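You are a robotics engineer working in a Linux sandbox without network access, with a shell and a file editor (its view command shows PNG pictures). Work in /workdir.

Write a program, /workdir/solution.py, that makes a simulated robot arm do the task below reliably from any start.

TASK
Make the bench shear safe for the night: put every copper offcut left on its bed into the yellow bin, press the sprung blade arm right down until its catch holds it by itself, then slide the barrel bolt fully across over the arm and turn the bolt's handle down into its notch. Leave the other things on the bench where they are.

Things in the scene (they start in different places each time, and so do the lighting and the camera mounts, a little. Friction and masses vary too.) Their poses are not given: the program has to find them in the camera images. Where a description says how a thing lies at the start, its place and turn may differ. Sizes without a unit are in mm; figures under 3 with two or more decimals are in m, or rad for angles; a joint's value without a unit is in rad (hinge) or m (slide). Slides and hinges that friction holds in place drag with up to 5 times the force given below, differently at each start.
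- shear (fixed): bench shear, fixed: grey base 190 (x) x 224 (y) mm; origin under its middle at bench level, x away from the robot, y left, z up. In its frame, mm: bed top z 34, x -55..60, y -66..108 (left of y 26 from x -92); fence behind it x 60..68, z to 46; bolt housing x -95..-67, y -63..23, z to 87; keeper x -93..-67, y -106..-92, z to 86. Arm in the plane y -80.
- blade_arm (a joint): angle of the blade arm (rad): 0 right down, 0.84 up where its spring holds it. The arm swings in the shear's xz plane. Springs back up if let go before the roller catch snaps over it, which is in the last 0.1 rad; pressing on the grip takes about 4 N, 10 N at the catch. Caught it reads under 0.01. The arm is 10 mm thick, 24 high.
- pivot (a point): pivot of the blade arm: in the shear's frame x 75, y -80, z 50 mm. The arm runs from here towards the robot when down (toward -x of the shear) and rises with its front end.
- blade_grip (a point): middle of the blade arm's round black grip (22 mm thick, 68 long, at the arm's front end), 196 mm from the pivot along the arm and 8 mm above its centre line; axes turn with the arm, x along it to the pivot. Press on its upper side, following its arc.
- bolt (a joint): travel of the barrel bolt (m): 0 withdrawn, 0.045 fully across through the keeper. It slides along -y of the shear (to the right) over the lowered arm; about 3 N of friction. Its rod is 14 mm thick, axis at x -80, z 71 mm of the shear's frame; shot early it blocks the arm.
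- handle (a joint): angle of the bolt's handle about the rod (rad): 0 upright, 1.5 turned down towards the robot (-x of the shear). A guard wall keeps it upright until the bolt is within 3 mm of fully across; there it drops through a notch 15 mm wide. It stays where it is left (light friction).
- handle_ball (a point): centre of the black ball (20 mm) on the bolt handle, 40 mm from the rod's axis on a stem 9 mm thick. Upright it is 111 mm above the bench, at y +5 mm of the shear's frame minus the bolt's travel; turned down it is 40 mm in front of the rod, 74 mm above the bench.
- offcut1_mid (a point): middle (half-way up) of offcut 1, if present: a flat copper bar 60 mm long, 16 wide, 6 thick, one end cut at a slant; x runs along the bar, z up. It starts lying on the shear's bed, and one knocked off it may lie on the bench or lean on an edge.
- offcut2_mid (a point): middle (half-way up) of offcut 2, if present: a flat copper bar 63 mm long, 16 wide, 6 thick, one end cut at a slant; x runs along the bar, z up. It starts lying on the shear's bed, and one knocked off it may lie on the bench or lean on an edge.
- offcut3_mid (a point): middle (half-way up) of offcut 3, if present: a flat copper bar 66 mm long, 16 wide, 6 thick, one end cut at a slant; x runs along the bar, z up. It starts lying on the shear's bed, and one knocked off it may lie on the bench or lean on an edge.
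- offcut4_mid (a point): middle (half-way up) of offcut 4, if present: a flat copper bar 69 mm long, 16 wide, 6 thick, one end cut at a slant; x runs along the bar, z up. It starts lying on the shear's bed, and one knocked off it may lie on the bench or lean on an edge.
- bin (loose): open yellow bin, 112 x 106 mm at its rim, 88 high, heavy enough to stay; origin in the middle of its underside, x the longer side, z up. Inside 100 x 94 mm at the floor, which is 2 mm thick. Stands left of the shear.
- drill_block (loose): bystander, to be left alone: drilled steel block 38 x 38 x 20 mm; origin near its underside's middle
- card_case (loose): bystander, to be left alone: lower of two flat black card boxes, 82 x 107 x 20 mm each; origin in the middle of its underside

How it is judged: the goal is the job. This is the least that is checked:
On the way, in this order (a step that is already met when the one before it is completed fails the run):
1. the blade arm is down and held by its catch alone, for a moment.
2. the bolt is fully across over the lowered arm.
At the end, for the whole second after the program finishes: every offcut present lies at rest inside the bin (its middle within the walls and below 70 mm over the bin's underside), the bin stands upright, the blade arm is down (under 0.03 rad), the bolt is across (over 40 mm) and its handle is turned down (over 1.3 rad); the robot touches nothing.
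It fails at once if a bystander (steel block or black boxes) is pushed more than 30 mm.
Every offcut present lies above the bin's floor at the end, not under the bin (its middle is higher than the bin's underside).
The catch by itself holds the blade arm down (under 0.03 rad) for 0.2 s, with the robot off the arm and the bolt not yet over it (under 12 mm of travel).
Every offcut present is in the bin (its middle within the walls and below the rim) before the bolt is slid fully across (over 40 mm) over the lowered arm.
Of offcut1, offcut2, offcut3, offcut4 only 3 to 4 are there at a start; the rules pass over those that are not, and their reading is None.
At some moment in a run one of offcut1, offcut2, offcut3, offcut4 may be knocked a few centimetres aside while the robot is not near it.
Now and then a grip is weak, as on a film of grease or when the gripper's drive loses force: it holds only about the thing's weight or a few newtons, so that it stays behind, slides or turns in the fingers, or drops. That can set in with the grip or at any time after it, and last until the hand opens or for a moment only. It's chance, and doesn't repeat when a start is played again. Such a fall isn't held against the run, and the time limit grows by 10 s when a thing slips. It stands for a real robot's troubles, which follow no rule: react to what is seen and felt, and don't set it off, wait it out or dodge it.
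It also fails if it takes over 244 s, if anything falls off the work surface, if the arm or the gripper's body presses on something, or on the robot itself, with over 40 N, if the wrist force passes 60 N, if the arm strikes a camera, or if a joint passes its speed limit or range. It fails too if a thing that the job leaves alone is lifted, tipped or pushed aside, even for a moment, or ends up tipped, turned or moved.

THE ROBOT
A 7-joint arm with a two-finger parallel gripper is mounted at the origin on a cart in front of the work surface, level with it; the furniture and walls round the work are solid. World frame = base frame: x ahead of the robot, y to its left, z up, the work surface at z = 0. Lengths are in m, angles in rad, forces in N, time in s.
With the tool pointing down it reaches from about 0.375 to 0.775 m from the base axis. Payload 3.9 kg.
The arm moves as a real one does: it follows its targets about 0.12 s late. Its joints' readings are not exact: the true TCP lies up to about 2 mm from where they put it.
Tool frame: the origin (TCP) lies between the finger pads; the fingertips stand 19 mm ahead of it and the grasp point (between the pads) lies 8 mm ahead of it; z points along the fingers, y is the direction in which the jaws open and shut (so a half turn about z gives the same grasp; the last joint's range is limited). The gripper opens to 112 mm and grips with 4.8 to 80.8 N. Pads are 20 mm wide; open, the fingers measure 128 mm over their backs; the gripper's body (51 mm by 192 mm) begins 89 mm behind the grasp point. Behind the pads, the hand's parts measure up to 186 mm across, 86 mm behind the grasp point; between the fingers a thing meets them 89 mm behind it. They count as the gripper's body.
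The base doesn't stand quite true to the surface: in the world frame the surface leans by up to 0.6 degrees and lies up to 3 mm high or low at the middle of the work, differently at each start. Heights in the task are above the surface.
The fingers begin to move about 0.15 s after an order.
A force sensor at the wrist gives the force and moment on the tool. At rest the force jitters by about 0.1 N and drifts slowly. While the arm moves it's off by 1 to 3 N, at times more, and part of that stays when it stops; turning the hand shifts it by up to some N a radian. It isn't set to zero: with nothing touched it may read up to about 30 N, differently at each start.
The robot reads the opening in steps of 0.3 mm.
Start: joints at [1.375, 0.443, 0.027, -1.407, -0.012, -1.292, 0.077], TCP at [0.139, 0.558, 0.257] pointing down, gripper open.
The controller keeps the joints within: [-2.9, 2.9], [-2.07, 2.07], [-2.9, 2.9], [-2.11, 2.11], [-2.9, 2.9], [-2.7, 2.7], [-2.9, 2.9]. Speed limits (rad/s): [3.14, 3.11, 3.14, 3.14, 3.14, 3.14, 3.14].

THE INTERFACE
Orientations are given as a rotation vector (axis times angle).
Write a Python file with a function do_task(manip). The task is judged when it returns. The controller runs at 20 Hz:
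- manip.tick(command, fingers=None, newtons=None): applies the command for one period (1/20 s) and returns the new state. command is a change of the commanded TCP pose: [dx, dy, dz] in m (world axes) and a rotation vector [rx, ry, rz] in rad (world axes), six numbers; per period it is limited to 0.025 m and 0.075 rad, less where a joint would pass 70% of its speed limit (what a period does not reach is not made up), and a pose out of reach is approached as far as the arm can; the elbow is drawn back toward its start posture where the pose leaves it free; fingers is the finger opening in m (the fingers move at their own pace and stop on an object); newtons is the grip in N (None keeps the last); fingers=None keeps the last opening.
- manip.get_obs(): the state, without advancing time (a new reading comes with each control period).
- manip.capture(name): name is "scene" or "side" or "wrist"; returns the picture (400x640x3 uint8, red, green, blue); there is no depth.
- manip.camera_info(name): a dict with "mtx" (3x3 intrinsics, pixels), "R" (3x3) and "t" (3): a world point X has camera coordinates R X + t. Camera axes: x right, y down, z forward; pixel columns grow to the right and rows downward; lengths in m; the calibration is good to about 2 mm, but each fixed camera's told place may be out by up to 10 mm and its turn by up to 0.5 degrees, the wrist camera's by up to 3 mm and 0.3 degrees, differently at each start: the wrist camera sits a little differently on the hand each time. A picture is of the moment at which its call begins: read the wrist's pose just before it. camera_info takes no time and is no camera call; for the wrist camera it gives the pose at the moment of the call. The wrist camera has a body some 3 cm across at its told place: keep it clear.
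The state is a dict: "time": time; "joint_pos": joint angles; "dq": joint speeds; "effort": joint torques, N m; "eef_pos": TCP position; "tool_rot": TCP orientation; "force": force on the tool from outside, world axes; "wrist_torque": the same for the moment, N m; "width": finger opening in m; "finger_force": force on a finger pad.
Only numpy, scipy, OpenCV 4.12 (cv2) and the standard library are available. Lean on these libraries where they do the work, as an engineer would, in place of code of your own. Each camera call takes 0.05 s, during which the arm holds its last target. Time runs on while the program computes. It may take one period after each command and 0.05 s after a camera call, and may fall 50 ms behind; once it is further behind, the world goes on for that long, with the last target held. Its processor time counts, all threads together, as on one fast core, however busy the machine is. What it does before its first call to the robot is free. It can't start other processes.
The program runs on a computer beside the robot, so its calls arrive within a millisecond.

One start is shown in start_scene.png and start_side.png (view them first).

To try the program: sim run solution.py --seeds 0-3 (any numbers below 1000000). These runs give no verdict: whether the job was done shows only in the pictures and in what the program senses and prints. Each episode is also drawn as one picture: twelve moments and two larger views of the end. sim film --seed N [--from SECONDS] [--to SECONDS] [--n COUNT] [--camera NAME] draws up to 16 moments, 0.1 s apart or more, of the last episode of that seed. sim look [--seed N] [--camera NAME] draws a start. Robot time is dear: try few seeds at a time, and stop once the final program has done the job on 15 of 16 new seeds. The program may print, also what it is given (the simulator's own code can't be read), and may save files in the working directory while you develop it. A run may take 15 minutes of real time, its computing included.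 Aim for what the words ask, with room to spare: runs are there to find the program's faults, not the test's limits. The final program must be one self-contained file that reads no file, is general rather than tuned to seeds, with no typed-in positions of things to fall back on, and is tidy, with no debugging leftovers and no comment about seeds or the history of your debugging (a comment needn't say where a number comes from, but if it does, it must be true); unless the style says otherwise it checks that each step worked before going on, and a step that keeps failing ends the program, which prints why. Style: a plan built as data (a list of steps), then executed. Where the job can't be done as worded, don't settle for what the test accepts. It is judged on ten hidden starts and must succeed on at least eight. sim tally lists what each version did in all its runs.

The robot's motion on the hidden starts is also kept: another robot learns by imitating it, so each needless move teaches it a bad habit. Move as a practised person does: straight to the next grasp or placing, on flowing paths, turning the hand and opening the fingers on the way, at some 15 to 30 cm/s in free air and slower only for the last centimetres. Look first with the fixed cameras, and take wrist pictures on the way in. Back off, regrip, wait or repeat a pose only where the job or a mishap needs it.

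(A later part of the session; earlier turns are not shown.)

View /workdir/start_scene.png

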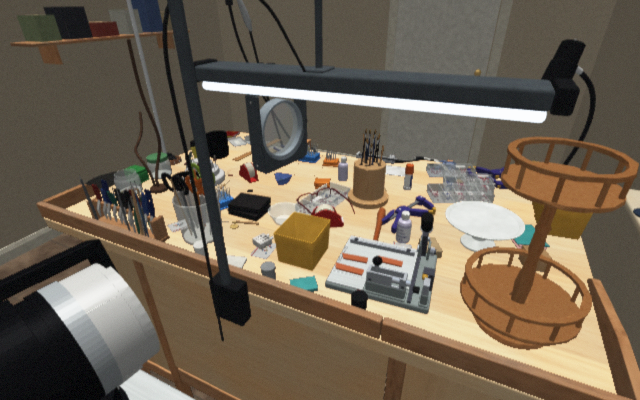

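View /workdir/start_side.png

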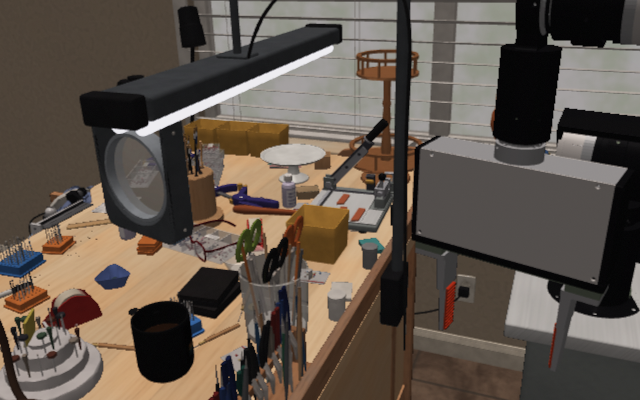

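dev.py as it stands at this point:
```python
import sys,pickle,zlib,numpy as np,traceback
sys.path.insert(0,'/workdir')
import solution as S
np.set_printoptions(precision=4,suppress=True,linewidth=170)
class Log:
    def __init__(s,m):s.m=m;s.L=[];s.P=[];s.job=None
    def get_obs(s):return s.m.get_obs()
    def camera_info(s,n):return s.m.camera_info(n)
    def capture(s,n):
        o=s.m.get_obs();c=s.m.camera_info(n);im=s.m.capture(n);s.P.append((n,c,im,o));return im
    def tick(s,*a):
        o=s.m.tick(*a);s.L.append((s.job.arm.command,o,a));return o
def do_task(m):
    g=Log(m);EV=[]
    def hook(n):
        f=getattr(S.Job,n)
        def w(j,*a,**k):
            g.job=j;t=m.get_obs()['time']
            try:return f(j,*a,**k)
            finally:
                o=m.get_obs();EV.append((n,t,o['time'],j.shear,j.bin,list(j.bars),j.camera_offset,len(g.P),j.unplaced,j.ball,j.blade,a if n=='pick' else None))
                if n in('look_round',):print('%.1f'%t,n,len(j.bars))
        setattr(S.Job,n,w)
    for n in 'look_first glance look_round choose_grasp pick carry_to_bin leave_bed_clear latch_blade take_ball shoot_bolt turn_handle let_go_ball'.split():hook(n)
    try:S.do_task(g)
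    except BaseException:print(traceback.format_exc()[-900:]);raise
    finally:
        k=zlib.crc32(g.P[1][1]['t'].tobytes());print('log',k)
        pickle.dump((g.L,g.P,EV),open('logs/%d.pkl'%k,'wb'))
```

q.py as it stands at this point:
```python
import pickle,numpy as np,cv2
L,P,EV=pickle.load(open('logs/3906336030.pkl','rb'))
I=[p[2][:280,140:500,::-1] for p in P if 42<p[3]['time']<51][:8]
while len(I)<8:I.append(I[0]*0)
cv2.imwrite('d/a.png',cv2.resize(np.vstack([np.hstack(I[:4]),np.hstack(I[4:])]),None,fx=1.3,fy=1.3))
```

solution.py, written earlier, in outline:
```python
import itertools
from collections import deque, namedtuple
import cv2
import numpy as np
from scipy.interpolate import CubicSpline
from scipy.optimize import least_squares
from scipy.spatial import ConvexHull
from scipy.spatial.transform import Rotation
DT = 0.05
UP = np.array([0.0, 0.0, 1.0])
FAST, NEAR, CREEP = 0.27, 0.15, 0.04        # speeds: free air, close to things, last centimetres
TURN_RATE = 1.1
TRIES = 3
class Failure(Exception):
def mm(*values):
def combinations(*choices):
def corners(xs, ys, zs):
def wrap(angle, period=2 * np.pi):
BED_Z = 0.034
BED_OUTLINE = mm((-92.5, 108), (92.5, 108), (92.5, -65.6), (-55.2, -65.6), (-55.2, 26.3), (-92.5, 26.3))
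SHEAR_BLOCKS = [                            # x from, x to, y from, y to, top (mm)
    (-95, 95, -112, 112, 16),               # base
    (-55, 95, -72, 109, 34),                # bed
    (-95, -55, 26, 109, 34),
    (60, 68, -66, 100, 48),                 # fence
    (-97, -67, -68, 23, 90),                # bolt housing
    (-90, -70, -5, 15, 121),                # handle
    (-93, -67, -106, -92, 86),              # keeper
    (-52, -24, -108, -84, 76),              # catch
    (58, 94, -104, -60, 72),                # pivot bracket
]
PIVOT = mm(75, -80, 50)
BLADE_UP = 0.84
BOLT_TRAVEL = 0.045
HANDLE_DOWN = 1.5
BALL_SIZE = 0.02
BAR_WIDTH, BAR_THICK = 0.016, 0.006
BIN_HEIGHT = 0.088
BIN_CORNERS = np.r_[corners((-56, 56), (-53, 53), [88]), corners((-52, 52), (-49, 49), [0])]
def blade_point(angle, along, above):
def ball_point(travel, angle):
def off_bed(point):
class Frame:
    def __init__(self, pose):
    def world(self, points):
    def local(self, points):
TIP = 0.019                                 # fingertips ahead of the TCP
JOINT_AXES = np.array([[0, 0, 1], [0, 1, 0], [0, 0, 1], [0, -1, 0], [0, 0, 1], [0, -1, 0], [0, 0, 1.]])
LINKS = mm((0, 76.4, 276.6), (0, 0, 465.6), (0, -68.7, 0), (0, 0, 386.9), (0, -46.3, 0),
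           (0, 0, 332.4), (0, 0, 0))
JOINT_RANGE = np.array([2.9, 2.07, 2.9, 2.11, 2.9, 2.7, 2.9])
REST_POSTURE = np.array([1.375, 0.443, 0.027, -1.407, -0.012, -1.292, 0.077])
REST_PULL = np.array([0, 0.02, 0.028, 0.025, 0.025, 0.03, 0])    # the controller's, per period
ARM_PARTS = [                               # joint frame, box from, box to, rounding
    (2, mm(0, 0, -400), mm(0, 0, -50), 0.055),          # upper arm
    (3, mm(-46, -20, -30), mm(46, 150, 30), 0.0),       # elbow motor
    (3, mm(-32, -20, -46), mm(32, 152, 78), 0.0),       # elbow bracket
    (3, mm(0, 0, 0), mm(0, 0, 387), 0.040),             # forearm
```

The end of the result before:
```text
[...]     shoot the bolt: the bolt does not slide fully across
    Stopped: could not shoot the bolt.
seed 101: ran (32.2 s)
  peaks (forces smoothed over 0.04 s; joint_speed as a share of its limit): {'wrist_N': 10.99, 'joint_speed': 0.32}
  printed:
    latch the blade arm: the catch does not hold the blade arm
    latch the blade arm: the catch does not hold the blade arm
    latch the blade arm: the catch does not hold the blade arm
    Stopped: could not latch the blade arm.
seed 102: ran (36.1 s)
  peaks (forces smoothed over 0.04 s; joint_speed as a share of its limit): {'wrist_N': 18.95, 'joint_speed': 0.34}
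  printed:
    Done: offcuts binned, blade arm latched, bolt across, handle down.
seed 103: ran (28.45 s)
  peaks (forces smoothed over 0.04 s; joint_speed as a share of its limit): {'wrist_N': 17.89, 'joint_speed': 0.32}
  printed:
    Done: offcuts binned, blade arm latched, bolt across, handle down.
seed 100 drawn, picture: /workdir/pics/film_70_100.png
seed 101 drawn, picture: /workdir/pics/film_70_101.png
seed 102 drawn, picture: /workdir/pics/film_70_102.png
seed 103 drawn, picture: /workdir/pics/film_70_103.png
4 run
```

```bash
cd /workdir && sim run dev.py --seeds 100-101 | grep -e log -e ran
```

View /workdir/pics/film_70_100.png

View /workdir/pics/film_70_101.png

```text
seed 100: ran (38.55 s)
    log 2026043199
seed 101: ran (32.2 s)
    log 1042896943
```

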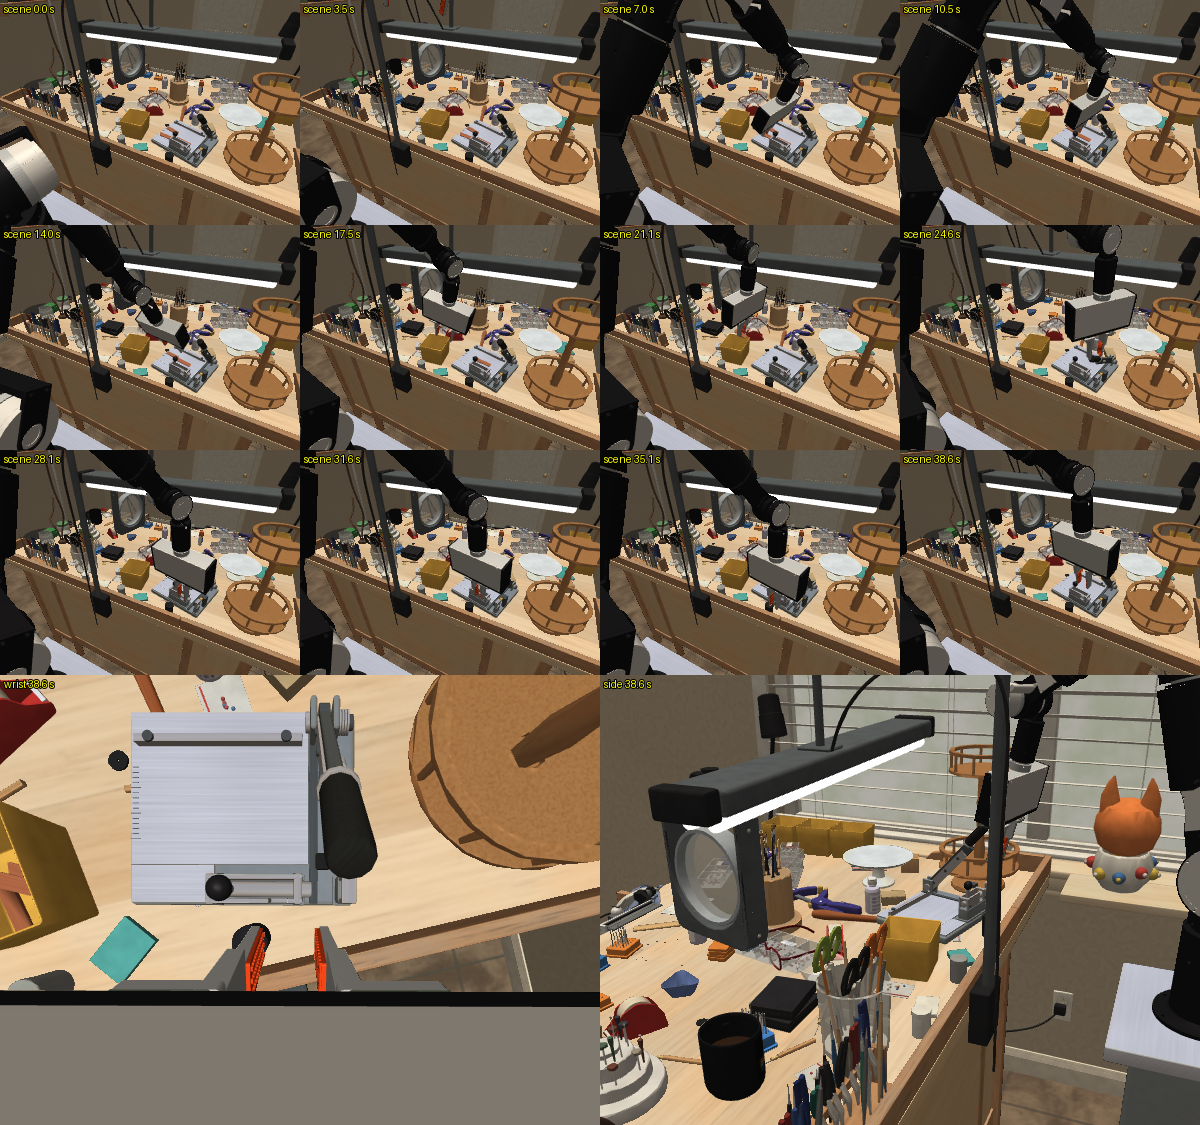

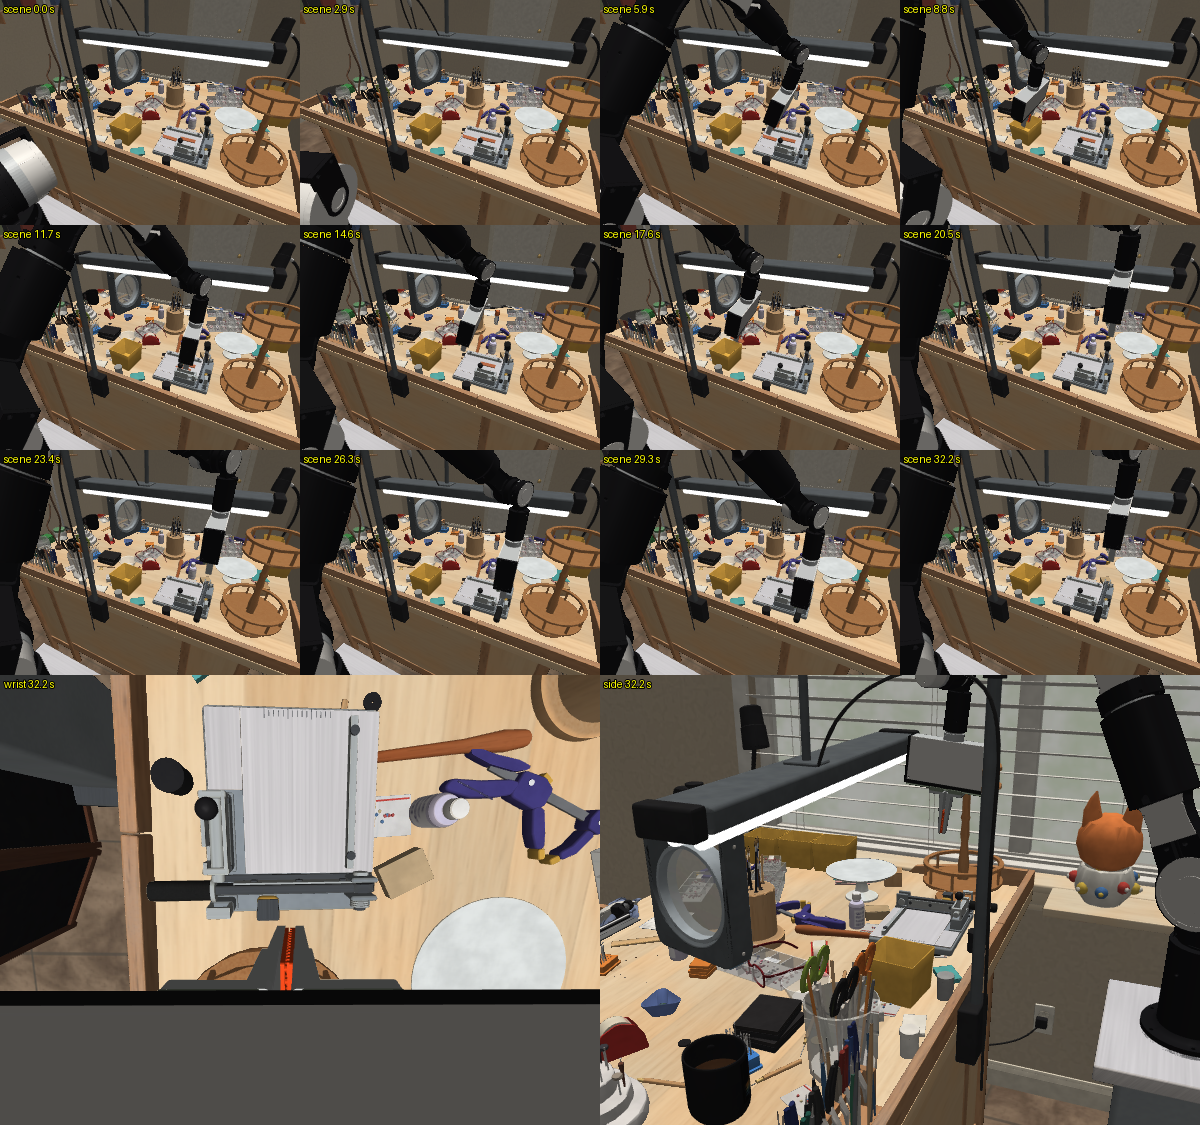

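```bash
cd /workdir && python3 an.py 1042896943 | tail -8;  cp d/a.png d/b.png; python3 an.py 2026043199; python3 an.py 2026043199 23.8 27.4 2
```

View /workdir/d/a.png

```text
pick 15.05 16.20 [1.5 0. ] 0.84 [ 590.7 -222.9   52.5 1654.1   53.2  -35.7   30. ]
carry_to_bin 16.20 18.25 [1.5 0. ] 0.84 
   19.5 glance [ 571.5 -213.6   -1.9   56.3   -0.1   -3. ] 0 []
   19.9 glance [ 570.3 -213.7   -2.3   57.8   -0.3   -3.7] 0 []
leave_bed_clear 18.25 20.05 [1.5 0. ] 0.84 
latch_blade 20.05 23.80 [1.5 0. ] 0.84 
latch_blade 23.80 27.35 [1.5 0. ] 0.84 
latch_blade 27.35 30.90 [1.5 0. ] 0.84 
min clear 0.016131890235966038 15.2 gaps []
look_first 0.00 0.10 [0. 0.] 0.84 
   3.6 glance [ 537.9 -195.8   -1.  -218.8    0.3    0.4] 0 [[7.0, -6.0, 37.0], [40.0, 70.0, 37.0], [-11.0, 72.0, 37.0]]
   4.1 glance [ 537.6 -194.    -2.5 -231.9    0.4    0.1] 0 [[7.0, -6.0, 37.0], [40.0, 71.0, 37.0], [-11.0, 72.0, 37.0]]
choose_grasp 4.55 4.70 [ 45. 150.] 0.84 
   5.5 glance [ 538.2 -193.2   -4.5 -235.     0.2    0.1] 0 [[7.0, -6.0, 37.0], [40.0, 71.0, 37.0], [-11.0, 72.0, 37.0]]
pick 5.70 6.70 [ 45. 150.] 0.84 [ 543.5 -118.3   51.4 1286.6  336.   -98.1   30. ]
carry_to_bin 6.70 8.30 [ 45. 150.] 0.84 
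choose_grasp 8.30 8.35 [ 45. 150.] 0.84 
   9.4 glance [ 537.9 -197.8   -6.  -235.2    0.2    0.1] 0 [[7.0, -6.0, 37.0], [40.0, 71.0, 37.0]]
pick 9.55 10.40 [ 45. 150.] 0.84 [ 586.  -159.9   49.6 1257.6  237.8  -77.    23. ]
   11.3 glance [ 537.5 -194.8   -7.  -231.7    0.2    0.1] 1 [[40.0, 72.0, 37.0]]
   11.8 glance [ 536.5 -194.4   -1.2 -232.5    0.2    0. ] 0 [[32.0, 8.0, 37.0], [40.0, 72.0, 37.0]]
look_round 10.70 11.90 [ 45. 150.] 0.84 
choose_grasp 11.90 11.95 [ 45. 150.] 0.84 
   13.5 glance [ 537.4 -192.8   -3.5 -243.3    0.5    0.2] 0 [[32.0, 8.0, 37.0], [40.0, 72.0, 37.0]]
pick 13.65 15.30 [ 45. 150.] 0.84 [ 594.4 -131.5   54.7 -232.5 -165.7 -526.    77. ]
carry_to_bin 15.30 16.85 [ 45. 150.] 0.84 
choose_grasp 16.85 16.90 [ 45. 150.] 0.84 
   18.6 glance [ 537.7 -196.4   -3.6 -221.4    0.7   -0. ] 0 [[32.0, 8.0, 37.0]]
pick 18.70 19.85 [ 45. 150.] 0.84 [ 569.9 -196.6   50.6 1349.2   48.8  -11.    30. ]
carry_to_bin 19.85 21.75 [ 45. 150.] 0.84 
   22.9 glance [ 537.8 -198.6   -3.3 -232.1    0.7   -0. ] 0 []
   23.2 glance [ 536.5 -200.2   -2.7 -233.4    0.7    0.5] 0 []
leave_bed_clear 21.75 23.35 [ 45. 150.] 0.84 
latch_blade 23.35 23.95 [ 45. 150.] 0.0 
   25.5 glance [ 536.7 -194.6   -2.4 -244.2    0.8    1. ] 0 []
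take_ball 23.95 26.50 [ 45. 150.] 0.0 
let_go_ball 28.20 29.15 [ 45. 150.] 0.0 
shoot_bolt 23.95 29.15 [ 45. 150.] 0.0 
   29.6 glance [ 535.1 -192.4   -5.1 -231.1    1.8    2.5] 0 []
take_ball 29.15 30.60 [ 45. 150.] 0.0 
let_go_ball 32.30 33.25 [ 45. 145.] 0.0 
shoot_bolt 29.15 33.25 [ 45. 145.] 0.0 
   33.6 glance [ 532.3 -191.9   -4.8 -231.3    2.4    2.2] 0 []
take_ball 33.25 34.65 [ 45. 145.] 0.0 
let_go_ball 36.30 37.25 [ 45. 150.] 0.0 
shoot_bolt 33.25 37.25 [ 45. 150.] 0.0 
min clear 0.016131890235966038 15.2 gaps []
23.85 [-35.2 -78.2 233.6] err [-0.9 -0.7 -8.6] F [0. 0. 0.] w 0.5 ff 3.8 cl 82
24.00 [-47.7 -78.5 220.2] err [ 8.8 -1.  -5. ] F [-26.7   5.3  24.4] w 0.5 ff 23.3 cl 78
24.10 [-50.8 -78.5 217.3] err [10.9 -0.6 -3.2] F [-28.2   8.9  27.1] w 0.5 ff 24.7 cl 77
24.20 [-50.  -78.9 215. ] err [ 7.5  1.1 -4.7] F [-17.6  10.2  15.7] w 8.4 ff 16.5 cl 76
24.30 [-50.4 -79.7 209.8] err [ 3.1  4.2 -6.2] F [-8.6  2.6  5.8] w 20.4 ff 9.7 cl 74
24.40 [-53.3 -81.2 202.9] err [ 0.5  8.4 -7. ] F [-4.1 -7.1  0.2] w 30.0 ff 7.1 cl 71
24.50 [-59.9 -82.2 195.4] err [ 1.4 12.1 -7.3] F [ -7.5 -15.    1.1] w 31.8 ff 7.8 cl 69
24.60 [-66.7 -81.1 187.8] err [ 2.4 13.7 -7.3] F [-7.  -9.6 -1. ] w 32.1 ff 5.3 cl 66
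24.70 [-69.8 -74.1 179.5] err [-0.   9.6 -6.7] F [ 0.3 -4.4 -5.1] w 32.1 ff 2.6 cl 63
24.80 [-73.3 -69.3 171.5] err [-2.1  7.6 -6.5] F [ 3.7 -1.4 -8.4] w 32.1 ff 0.7 cl 60
24.90 [-77.8 -65.6 163.7] err [-3.3  6.7 -6.4] F [  3.5  -0.8 -10.5] w 32.1 ff 0.0 cl 57
25.00 [-82.7 -63.2 156.2] err [-4.   7.  -6.6] F [ 6.1 -3.4 -8.6] w 32.1 ff 1.2 cl 55
25.10 [-88.2 -61.  148.7] err [-4.2  7.5 -6.7] F [ 6.8 -4.5 -8.9] w 32.1 ff 1.4 cl 52
25.20 [-93.8 -58.3 141. ] err [-4.2  7.7 -6.8] F [ 5.9 -4.5 -8.8] w 32.1 ff 1.4 cl 50
25.30 [-99.7 -55.2 133.2] err [-4.1  7.3 -6.7] F [ 5.2 -2.6 -8.8] w 32.1 ff 1.5 cl 47
25.40 [-105.7  -51.8  125.3] err [-3.7  6.7 -6.5] F [ 2.6 -1.4 -9.7] w 32.1 ff 0.3 cl 45
25.50 [-111.2  -48.9  117.4] err [-3.6  6.4 -6.9] F [ 5.4 -2.3 -7.2] w 32.1 ff 0.7 cl 42
25.65 [-115.3  -52.8  106.5] err [-1.5  5.2 -5.7] F [ 4.5 -1.6 -7.6] w 32.1 ff 0.8 cl 40
25.75 [-116.1  -52.4   99.9] err [-2.   5.6 -7. ] F [ 5.5 -3.  -5.3] w 32.1 ff 2.1 cl 38
25.85 [-117.8  -52.1   93.1] err [-0.6  5.9 -5.8] F [ 5.8 -1.8 -7. ] w 32.1 ff 1.4 cl 37
25.95 [-119.5  -49.7   86.7] err [ 0.7  5.1 -5.2] F [ 3.7 -2.2 -7.1] w 32.1 ff 1.0 cl 35
26.05 [-119.8  -45.5   79.7] err [ 0.5  2.9 -5.5] F [ 4.  -0.3 -7.8] w 32.1 ff 0.7 cl 34
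26.15 [-120.1  -42.3   72.5] err [ 0.4  1.3 -4.2] F [  3.7  -1.7 -10. ] w 32.1 ff 0.0 cl 30
26.25 [-120.1  -40.    67.6] err [ 0.2 -0.2 -2.2] F [ 4.1 -0.7 -9.9] w 32.1 ff 0.0 cl 27
26.35 [-120.1  -38.7   65.5] err [ 0.2 -1.3 -0.7] F [  3.8  -1.2 -10.1] w 32.1 ff 0.0 cl 26
26.45 [-119.8  -37.9   65. ] err [-0.1 -2.  -0.2] F [ 4.  -1.6 -9.9] w 29.2 ff 0.0 cl 26
26.55 [-119.9  -37.9   64.6] err [-0.  -2.1  0.2] F [ 3.8 -1.7 -9.6] w 21.4 ff 0.0 cl 26
26.65 [-120.   -38.4   64.2] err [ 0.7 -1.5  1.3] F [ 3.7 -1.4 -9.6] w 20.1 ff 0.0 cl 26
26.75 [-119.2  -39.1   64.1] err [ 2.5 -0.9  3.8] F [ 3.8 -0.8 -9.8] w 20.1 ff 0.0 cl 27
26.85 [-115.6  -39.6   67.5] err [ 3.6 -0.4  4.7] F [  3.9  -1.3 -10.4] w 20.1 ff 0.0 cl 30
26.95 [-110.1  -40.5   73.3] err [3.6 0.4 3.8] F [  3.9  -1.4 -10.1] w 20.1 ff 0.0 cl 29
27.05 [-104.2  -40.6   79.3] err [3.3 0.5 2.7] F [ 4.1 -0.8 -9.7] w 20.1 ff 0.0 cl 28
27.15 [-98.4 -40.2  84.6] err [3.1 0.2 2.3] F [ 3.9 -1.8 -9.9] w 20.1 ff 0.0 cl 27
27.25 [-92.8 -40.   89.7] err [ 3.  -0.   2.2] F [ 3.7 -2.  -9.7] w 20.1 ff 0.0 cl 26
27.35 [-87.4 -39.9  94.6] err [ 2.9 -0.2  2.1] F [  3.3  -0.9 -10. ] w 20.1 ff 0.0 cl 26
```

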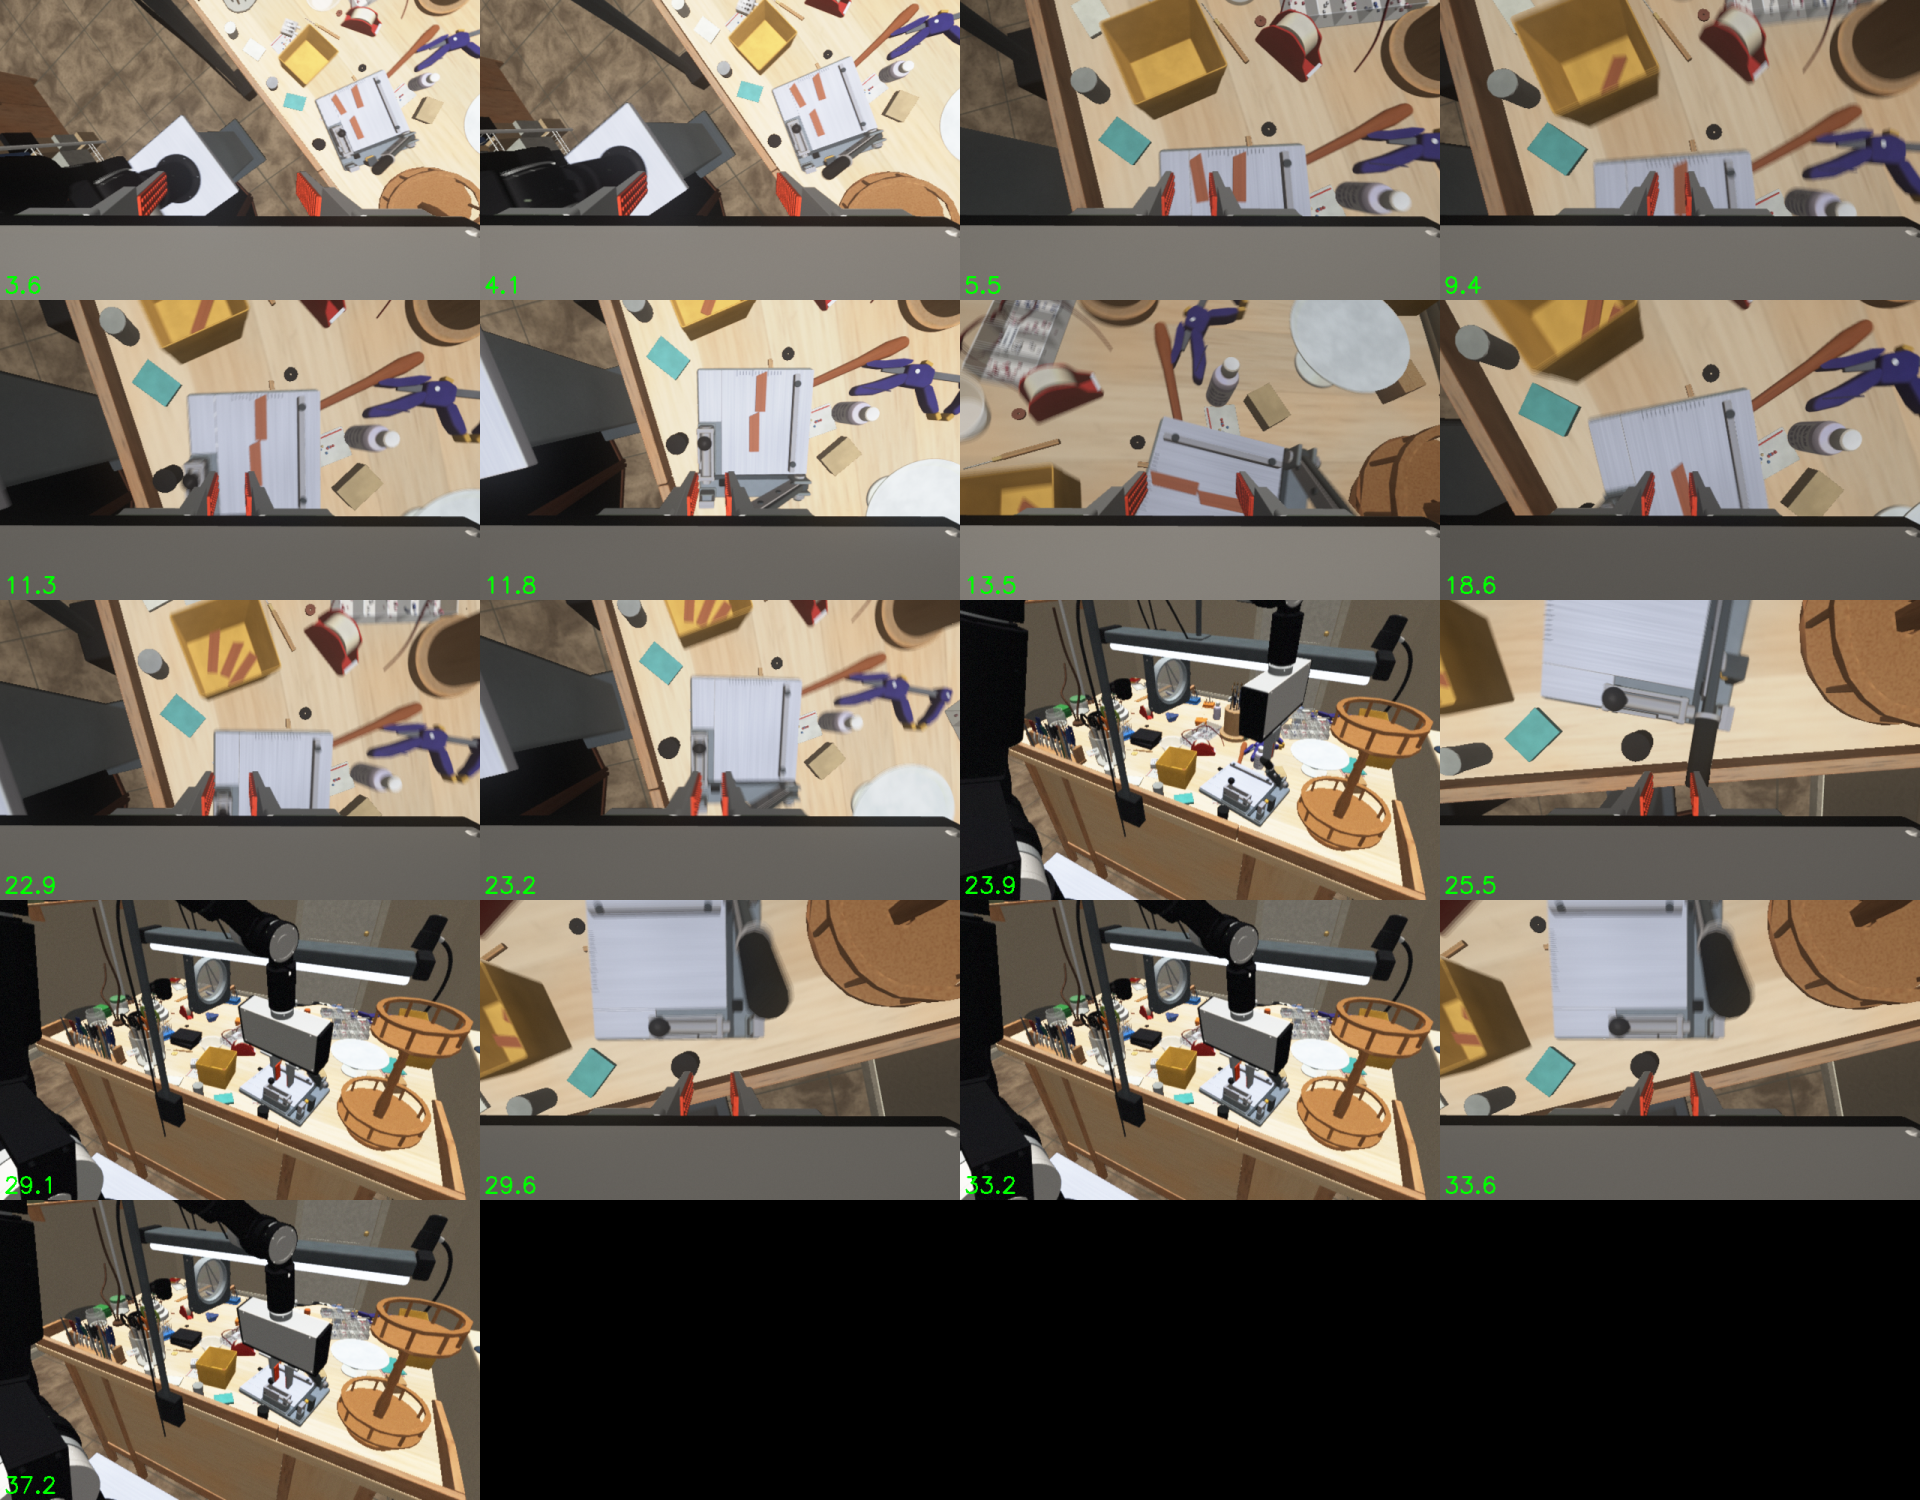

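```bash
cd /workdir && python3 an.py 2026043199 23.0 23.9;python3 an.py 2026043199 9.6 10.7 2; python3 an.py 1042896943 19.9 23 2; cat > q.py <<'EOF'
import pickle,numpy as np,cv2
from solution import *
I=[]
for f in('1042896943','2026043199'):
    L,P,EV=pickle.load(open('logs/%s.pkl'%f,'rb'));S=[p for p in P if p[0]=='scene'][:2]
    e=[e for e in EV if e[0]=='leave_bed_clear'][-1];sh=e[3];v0=View(S[0][2],S[0][1]);b=ball_point(*e[9])
    s=ball_shift(v0,sh.world(b),.024);print(s);sh=Frame(sh.pose+np.r_[s,0,0,0])
    for p in S:
        v=View(p[2],p[1]);im=cv2.resize(p[2][190:350,300:480,::-1],None,fx=5,fy=5,interpolation=cv2.INTER_CUBIC)
        for a in np.arange(0,.9,.05):
            for l in(.185,.226):cv2.circle(im,tuple(((v.project(sh.world(blade_point(a,l,.008)))+.5-[300,190])*5).astype(int).tolist()),2,(0,255,0),-1)
        I.append(im)
cv2.imwrite('d/a.png',np.vstack([np.hstack(I[:2]),np.hstack(I[2:])]))
EOF
python3 q.py
```

View /workdir/d/a.png

```text
min clear 0.016131890235966038 15.2 gaps []
23.00 [-39.4  39.6 208.3] err [  0.8 -16.    8.5] F [0. 0. 0.] w 30.0 ff 0.0 cl 69
23.05 [-39.2  30.1 213.5] err [  0.8 -18.6   9.5] F [-0.2 -0.3 -0.3] w 30.0 ff 0.0 cl 70
23.10 [-38.5  18.5 219.7] err [  0.5 -19.1   9.5] F [ 0.3 -0.1  1.3] w 27.4 ff 0.0 cl 72
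23.15 [-37.9   5.6 226.5] err [  0.2 -18.4   8.9] F [0.7 0.3 0.2] w 22.2 ff 0.0 cl 75
23.20 [-37.3  -7.7 233.3] err [ -0.1 -17.4   8.1] F [ 0.4 -1.1  0.1] w 16.4 ff 0.0 cl 77
23.30 [-36.6 -31.1 244.1] err [-0.4 -6.4  2.4] F [ 0.9 -2.7  1.2] w 4.4 ff 0.0 cl 81
23.35 [-35.9 -36.8 246.7] err [ -0.  -10.7   3.2] F [ 0.9 -1.   0.3] w 1.6 ff 0.0 cl 82
23.40 [-35.8 -45.  250.3] err [  0.1 -13.    2.4] F [ 0.6 -0.4  1.4] w 0.5 ff 0.0 cl 83
23.45 [-35.4 -54.3 254.1] err [ -0.1 -12.   -0.2] F [-0.7 -1.4  1.1] w 0.5 ff 0.0 cl 85
23.50 [-35.  -63.1 257. ] err [-0.3 -9.  -3.5] F [-0.5 -2.3  2. ] w 0.5 ff 0.0 cl 86
23.55 [-35.2 -69.9 257.6] err [-0.  -5.5 -6. ] F [ 0.3 -2.2  2.5] w 0.5 ff 0.0 cl 86
23.60 [-36.3 -73.9 256. ] err [ 1.  -2.9 -7.4] F [-0.8 -1.6  1. ] w 0.5 ff 0.0 cl 87
23.65 [-35.3 -76.3 253.9] err [-0.1 -1.  -9.3] F [ 0.6 -1.9  1.4] w 0.5 ff 0.0 cl 86
23.70 [-34.  -77.3 250.3] err [ -1.5  -0.4 -10.3] F [ 1.  -1.5  1.4] w 0.5 ff 0.0 cl 86
23.75 [-34.  -77.6 245.1] err [ -1.7  -0.5 -10.1] F [ 0.7 -1.3  1.5] w 0.5 ff 0.0 cl 85
23.80 [-34.5 -77.8 239.3] err [-1.3 -0.7 -9.3] F [ 0.2 -0.5  0.9] w 0.5 ff 0.0 cl 83
23.85 [-35.2 -78.2 233.6] err [-0.9 -0.7 -8.6] F [-3.9  0.6 10.6] w 0.5 ff 3.8 cl 82
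23.90 [-38.2 -78.4 228.5] err [ 1.2 -0.8 -8.4] F [-24.1   3.3  35. ] w 0.5 ff 21.0 cl 80
min clear 0.016131890235966038 15.2 gaps []
9.65 [36.1 61.6 86.1] err [ 1.5 -4.4 -8.6] F [0. 0. 0.] w 23.0 ff 0.0 cl 31
9.75 [37.7 57.8 77.5] err [ 0.1 -2.3 -7.2] F [ 0.3  0.2 -0.8] w 23.0 ff 0.0 cl 32
9.85 [40.1 53.3 70. ] err [-1.9  0.4 -8.8] F [ 0.7 -0.5  0. ] w 23.0 ff 0.0 cl 34
9.95 [39.8 51.2 59.5] err [-1.4  1.6 -8.8] F [-0.   0.2  0.1] w 23.0 ff 0.0 cl 36
10.05 [38.8 51.8 49.1] err [-0.5  0.9 -5.6] F [-0.1  0.1 -0.5] w 23.0 ff 0.0 cl 37
10.15 [38.3 52.6 42.5] err [ 0.   0.2 -2.9] F [ 0.2 -0.  -1. ] w 23.0 ff 0.0 cl 37
10.25 [38.3 52.7 40.4] err [-0.   0.1 -2.7] F [-3.7 -0.9 21.2] w 23.0 ff 10.8 cl 37
10.35 [38.3 52.7 40.3] err [-0.   0.   0.6] F [-6.1 -0.1 23.8] w 23.0 ff 12.1 cl 37
10.45 [38.5 52.7 40.3] err [-0.2  0.   0.7] F [-4.2 -0.2 24.7] w 20.4 ff 12.2 cl 37
10.55 [38.7 52.7 40.3] err [-0.4 -0.   2.6] F [-4.3  0.1 24.1] w 15.4 ff 26.5 cl 37
10.65 [38.4 52.6 41.6] err [-0.1  0.1  8.9] F [ 0.6  0.1 -0.6] w 21.4 ff 0.0 cl 37
min clear 0.021088210539815574 14.8 gaps []
20.00 [-33.  -40.8 251.1] err [ -2.7 -11.2   0.7] F [0. 0. 0.] w 1.6 ff 0.0 cl 46
20.10 [-32.9 -56.2 254.6] err [ -2.1 -14.5   0.7] F [-0.2  1.7 -0.2] w 0.5 ff 0.0 cl 46
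20.20 [-33.6 -71.2 255.5] err [-1.7 -8.  -1.4] F [-0.1  1.2 -0.1] w 0.5 ff 0.0 cl 45
20.30 [-35.9 -77.5 252.7] err [ 0.3 -2.8 -3.6] F [-1.4  1.7 -0.3] w 0.5 ff 0.0 cl 46
20.40 [-34.4 -80.3 248.4] err [-1.3  0.1 -8. ] F [-0.5  1.7  0.7] w 0.5 ff 0.0 cl 46
20.50 [-35.1 -80.3 238.8] err [-0.8  0.2 -8.4] F [ 0.1  1.7 -0.8] w 0.5 ff 0.0 cl 47
20.60 [-36.1 -80.2 228. ] err [-0.7  0.1 -7.5] F [-0.3  2.5 -0.7] w 0.5 ff 0.0 cl 49
20.70 [-38.2 -79.8 217.4] err [-2.8 -0.2 -6.7] F [-0.   1.7 -0.3] w 0.5 ff 0.0 cl 52
20.80 [-43.2 -78.9 207. ] err [-6.3 -1.  -6.2] F [-0.7  2.6  2.9] w 0.5 ff 1.4 cl 57
20.90 [-52.6 -78.7 195. ] err [-7.5 -1.2 -4.6] F [-0.4  2.2  3. ] w 0.5 ff 1.1 cl 65
21.00 [-63.5 -78.6 182.6] err [-6.8 -1.3 -3.4] F [-1.4  1.1  2.2] w 0.5 ff 1.1 cl 69
21.10 [-73.4 -78.6 171. ] err [-6.2 -1.3 -3.6] F [-0.3  1.6  1.2] w 0.5 ff 1.0 cl 70
21.20 [-81.5 -78.5 160.4] err [-6.4 -1.4 -5.5] F [1.7 2.1 0.2] w 0.5 ff 0.9 cl 71
21.30 [-88.8 -78.7 150.4] err [-6.3 -1.2 -8.7] F [2.1 2.  1. ] w 0.5 ff 0.9 cl 71
21.40 [-96.2 -79.1 138.1] err [ -5.3  -0.9 -10. ] F [2.2 2.7 0.6] w 0.5 ff 1.0 cl 72
21.50 [-102.8  -79.3  124. ] err [ -4.1  -0.7 -10. ] F [1.5 3.2 1.1] w 0.5 ff 1.0 cl 71
21.60 [-108.1  -79.4  109.4] err [-3.1 -0.5 -9.6] F [1.3 2.7 1.2] w 0.5 ff 1.1 cl 68
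21.70 [-111.8  -79.4   95.7] err [-2.2 -0.5 -8.2] F [2. 5. 6.] w 0.5 ff 3.2 cl 65
21.80 [-114.2  -79.4   84.7] err [-1.4 -0.5 -5.6] F [3.  3.7 2. ] w 0.5 ff 1.5 cl 64
21.90 [-116.2  -79.7   77.3] err [-0.1 -0.3 -3.2] F [0.9 2.1 1.2] w 0.5 ff 0.6 cl 63
22.00 [-117.5  -79.8   72.6] err [ 0.8 -0.2 -2.5] F [-0.6  1.8 -0.3] w 0.5 ff 0.0 cl 62
22.10 [-117.8  -80.    69.1] err [ 0.7  0.  -2.6] F [-0.4  2.4  2.1] w 0.5 ff 1.0 cl 62
22.20 [-117.8  -80.    68.1] err [1.  0.1 0.3] F [-0.7  3.9 10.3] w 0.5 ff 5.4 cl 62
22.30 [-117.9  -80.1   68.4] err [2.  0.1 7.4] F [3.2 4.1 5.4] w 0.5 ff 3.2 cl 62
22.40 [-120.4  -79.5   74.3] err [ 6.5 -0.4 14.4] F [-1.   1.7 -1.7] w 0.5 ff 0.0 cl 62
22.50 [-117.7  -81.3   89.6] err [ 7.2  1.4 13.6] F [-0.9  1.5 -0.5] w 0.5 ff 0.0 cl 64
22.60 [-111.4  -81.9  107.1] err [ 5.5  1.9 10.3] F [ 0.3  1.3 -0.6] w 0.5 ff 0.0 cl 67
22.75 [-103.6  -80.9  125.2] err [2.3 0.9 4.2] F [-0.7  1.2 -0.5] w 0.5 ff 0.0 cl 71
22.85 [-100.3  -80.   133.7] err [3.1 0.1 6. ] F [-0.4  1.5 -0.3] w 0.5 ff 0.0 cl 73
22.95 [-95.6 -79.9 144.1] err [ 3.4 -0.1  6.5] F [-0.9  1.1 -0.6] w 0.5 ff 0.0 cl 73
[-0.00350718  0.00943565  0.00163348]
[-0.00238776  0.01223775  0.0049534 ]
```

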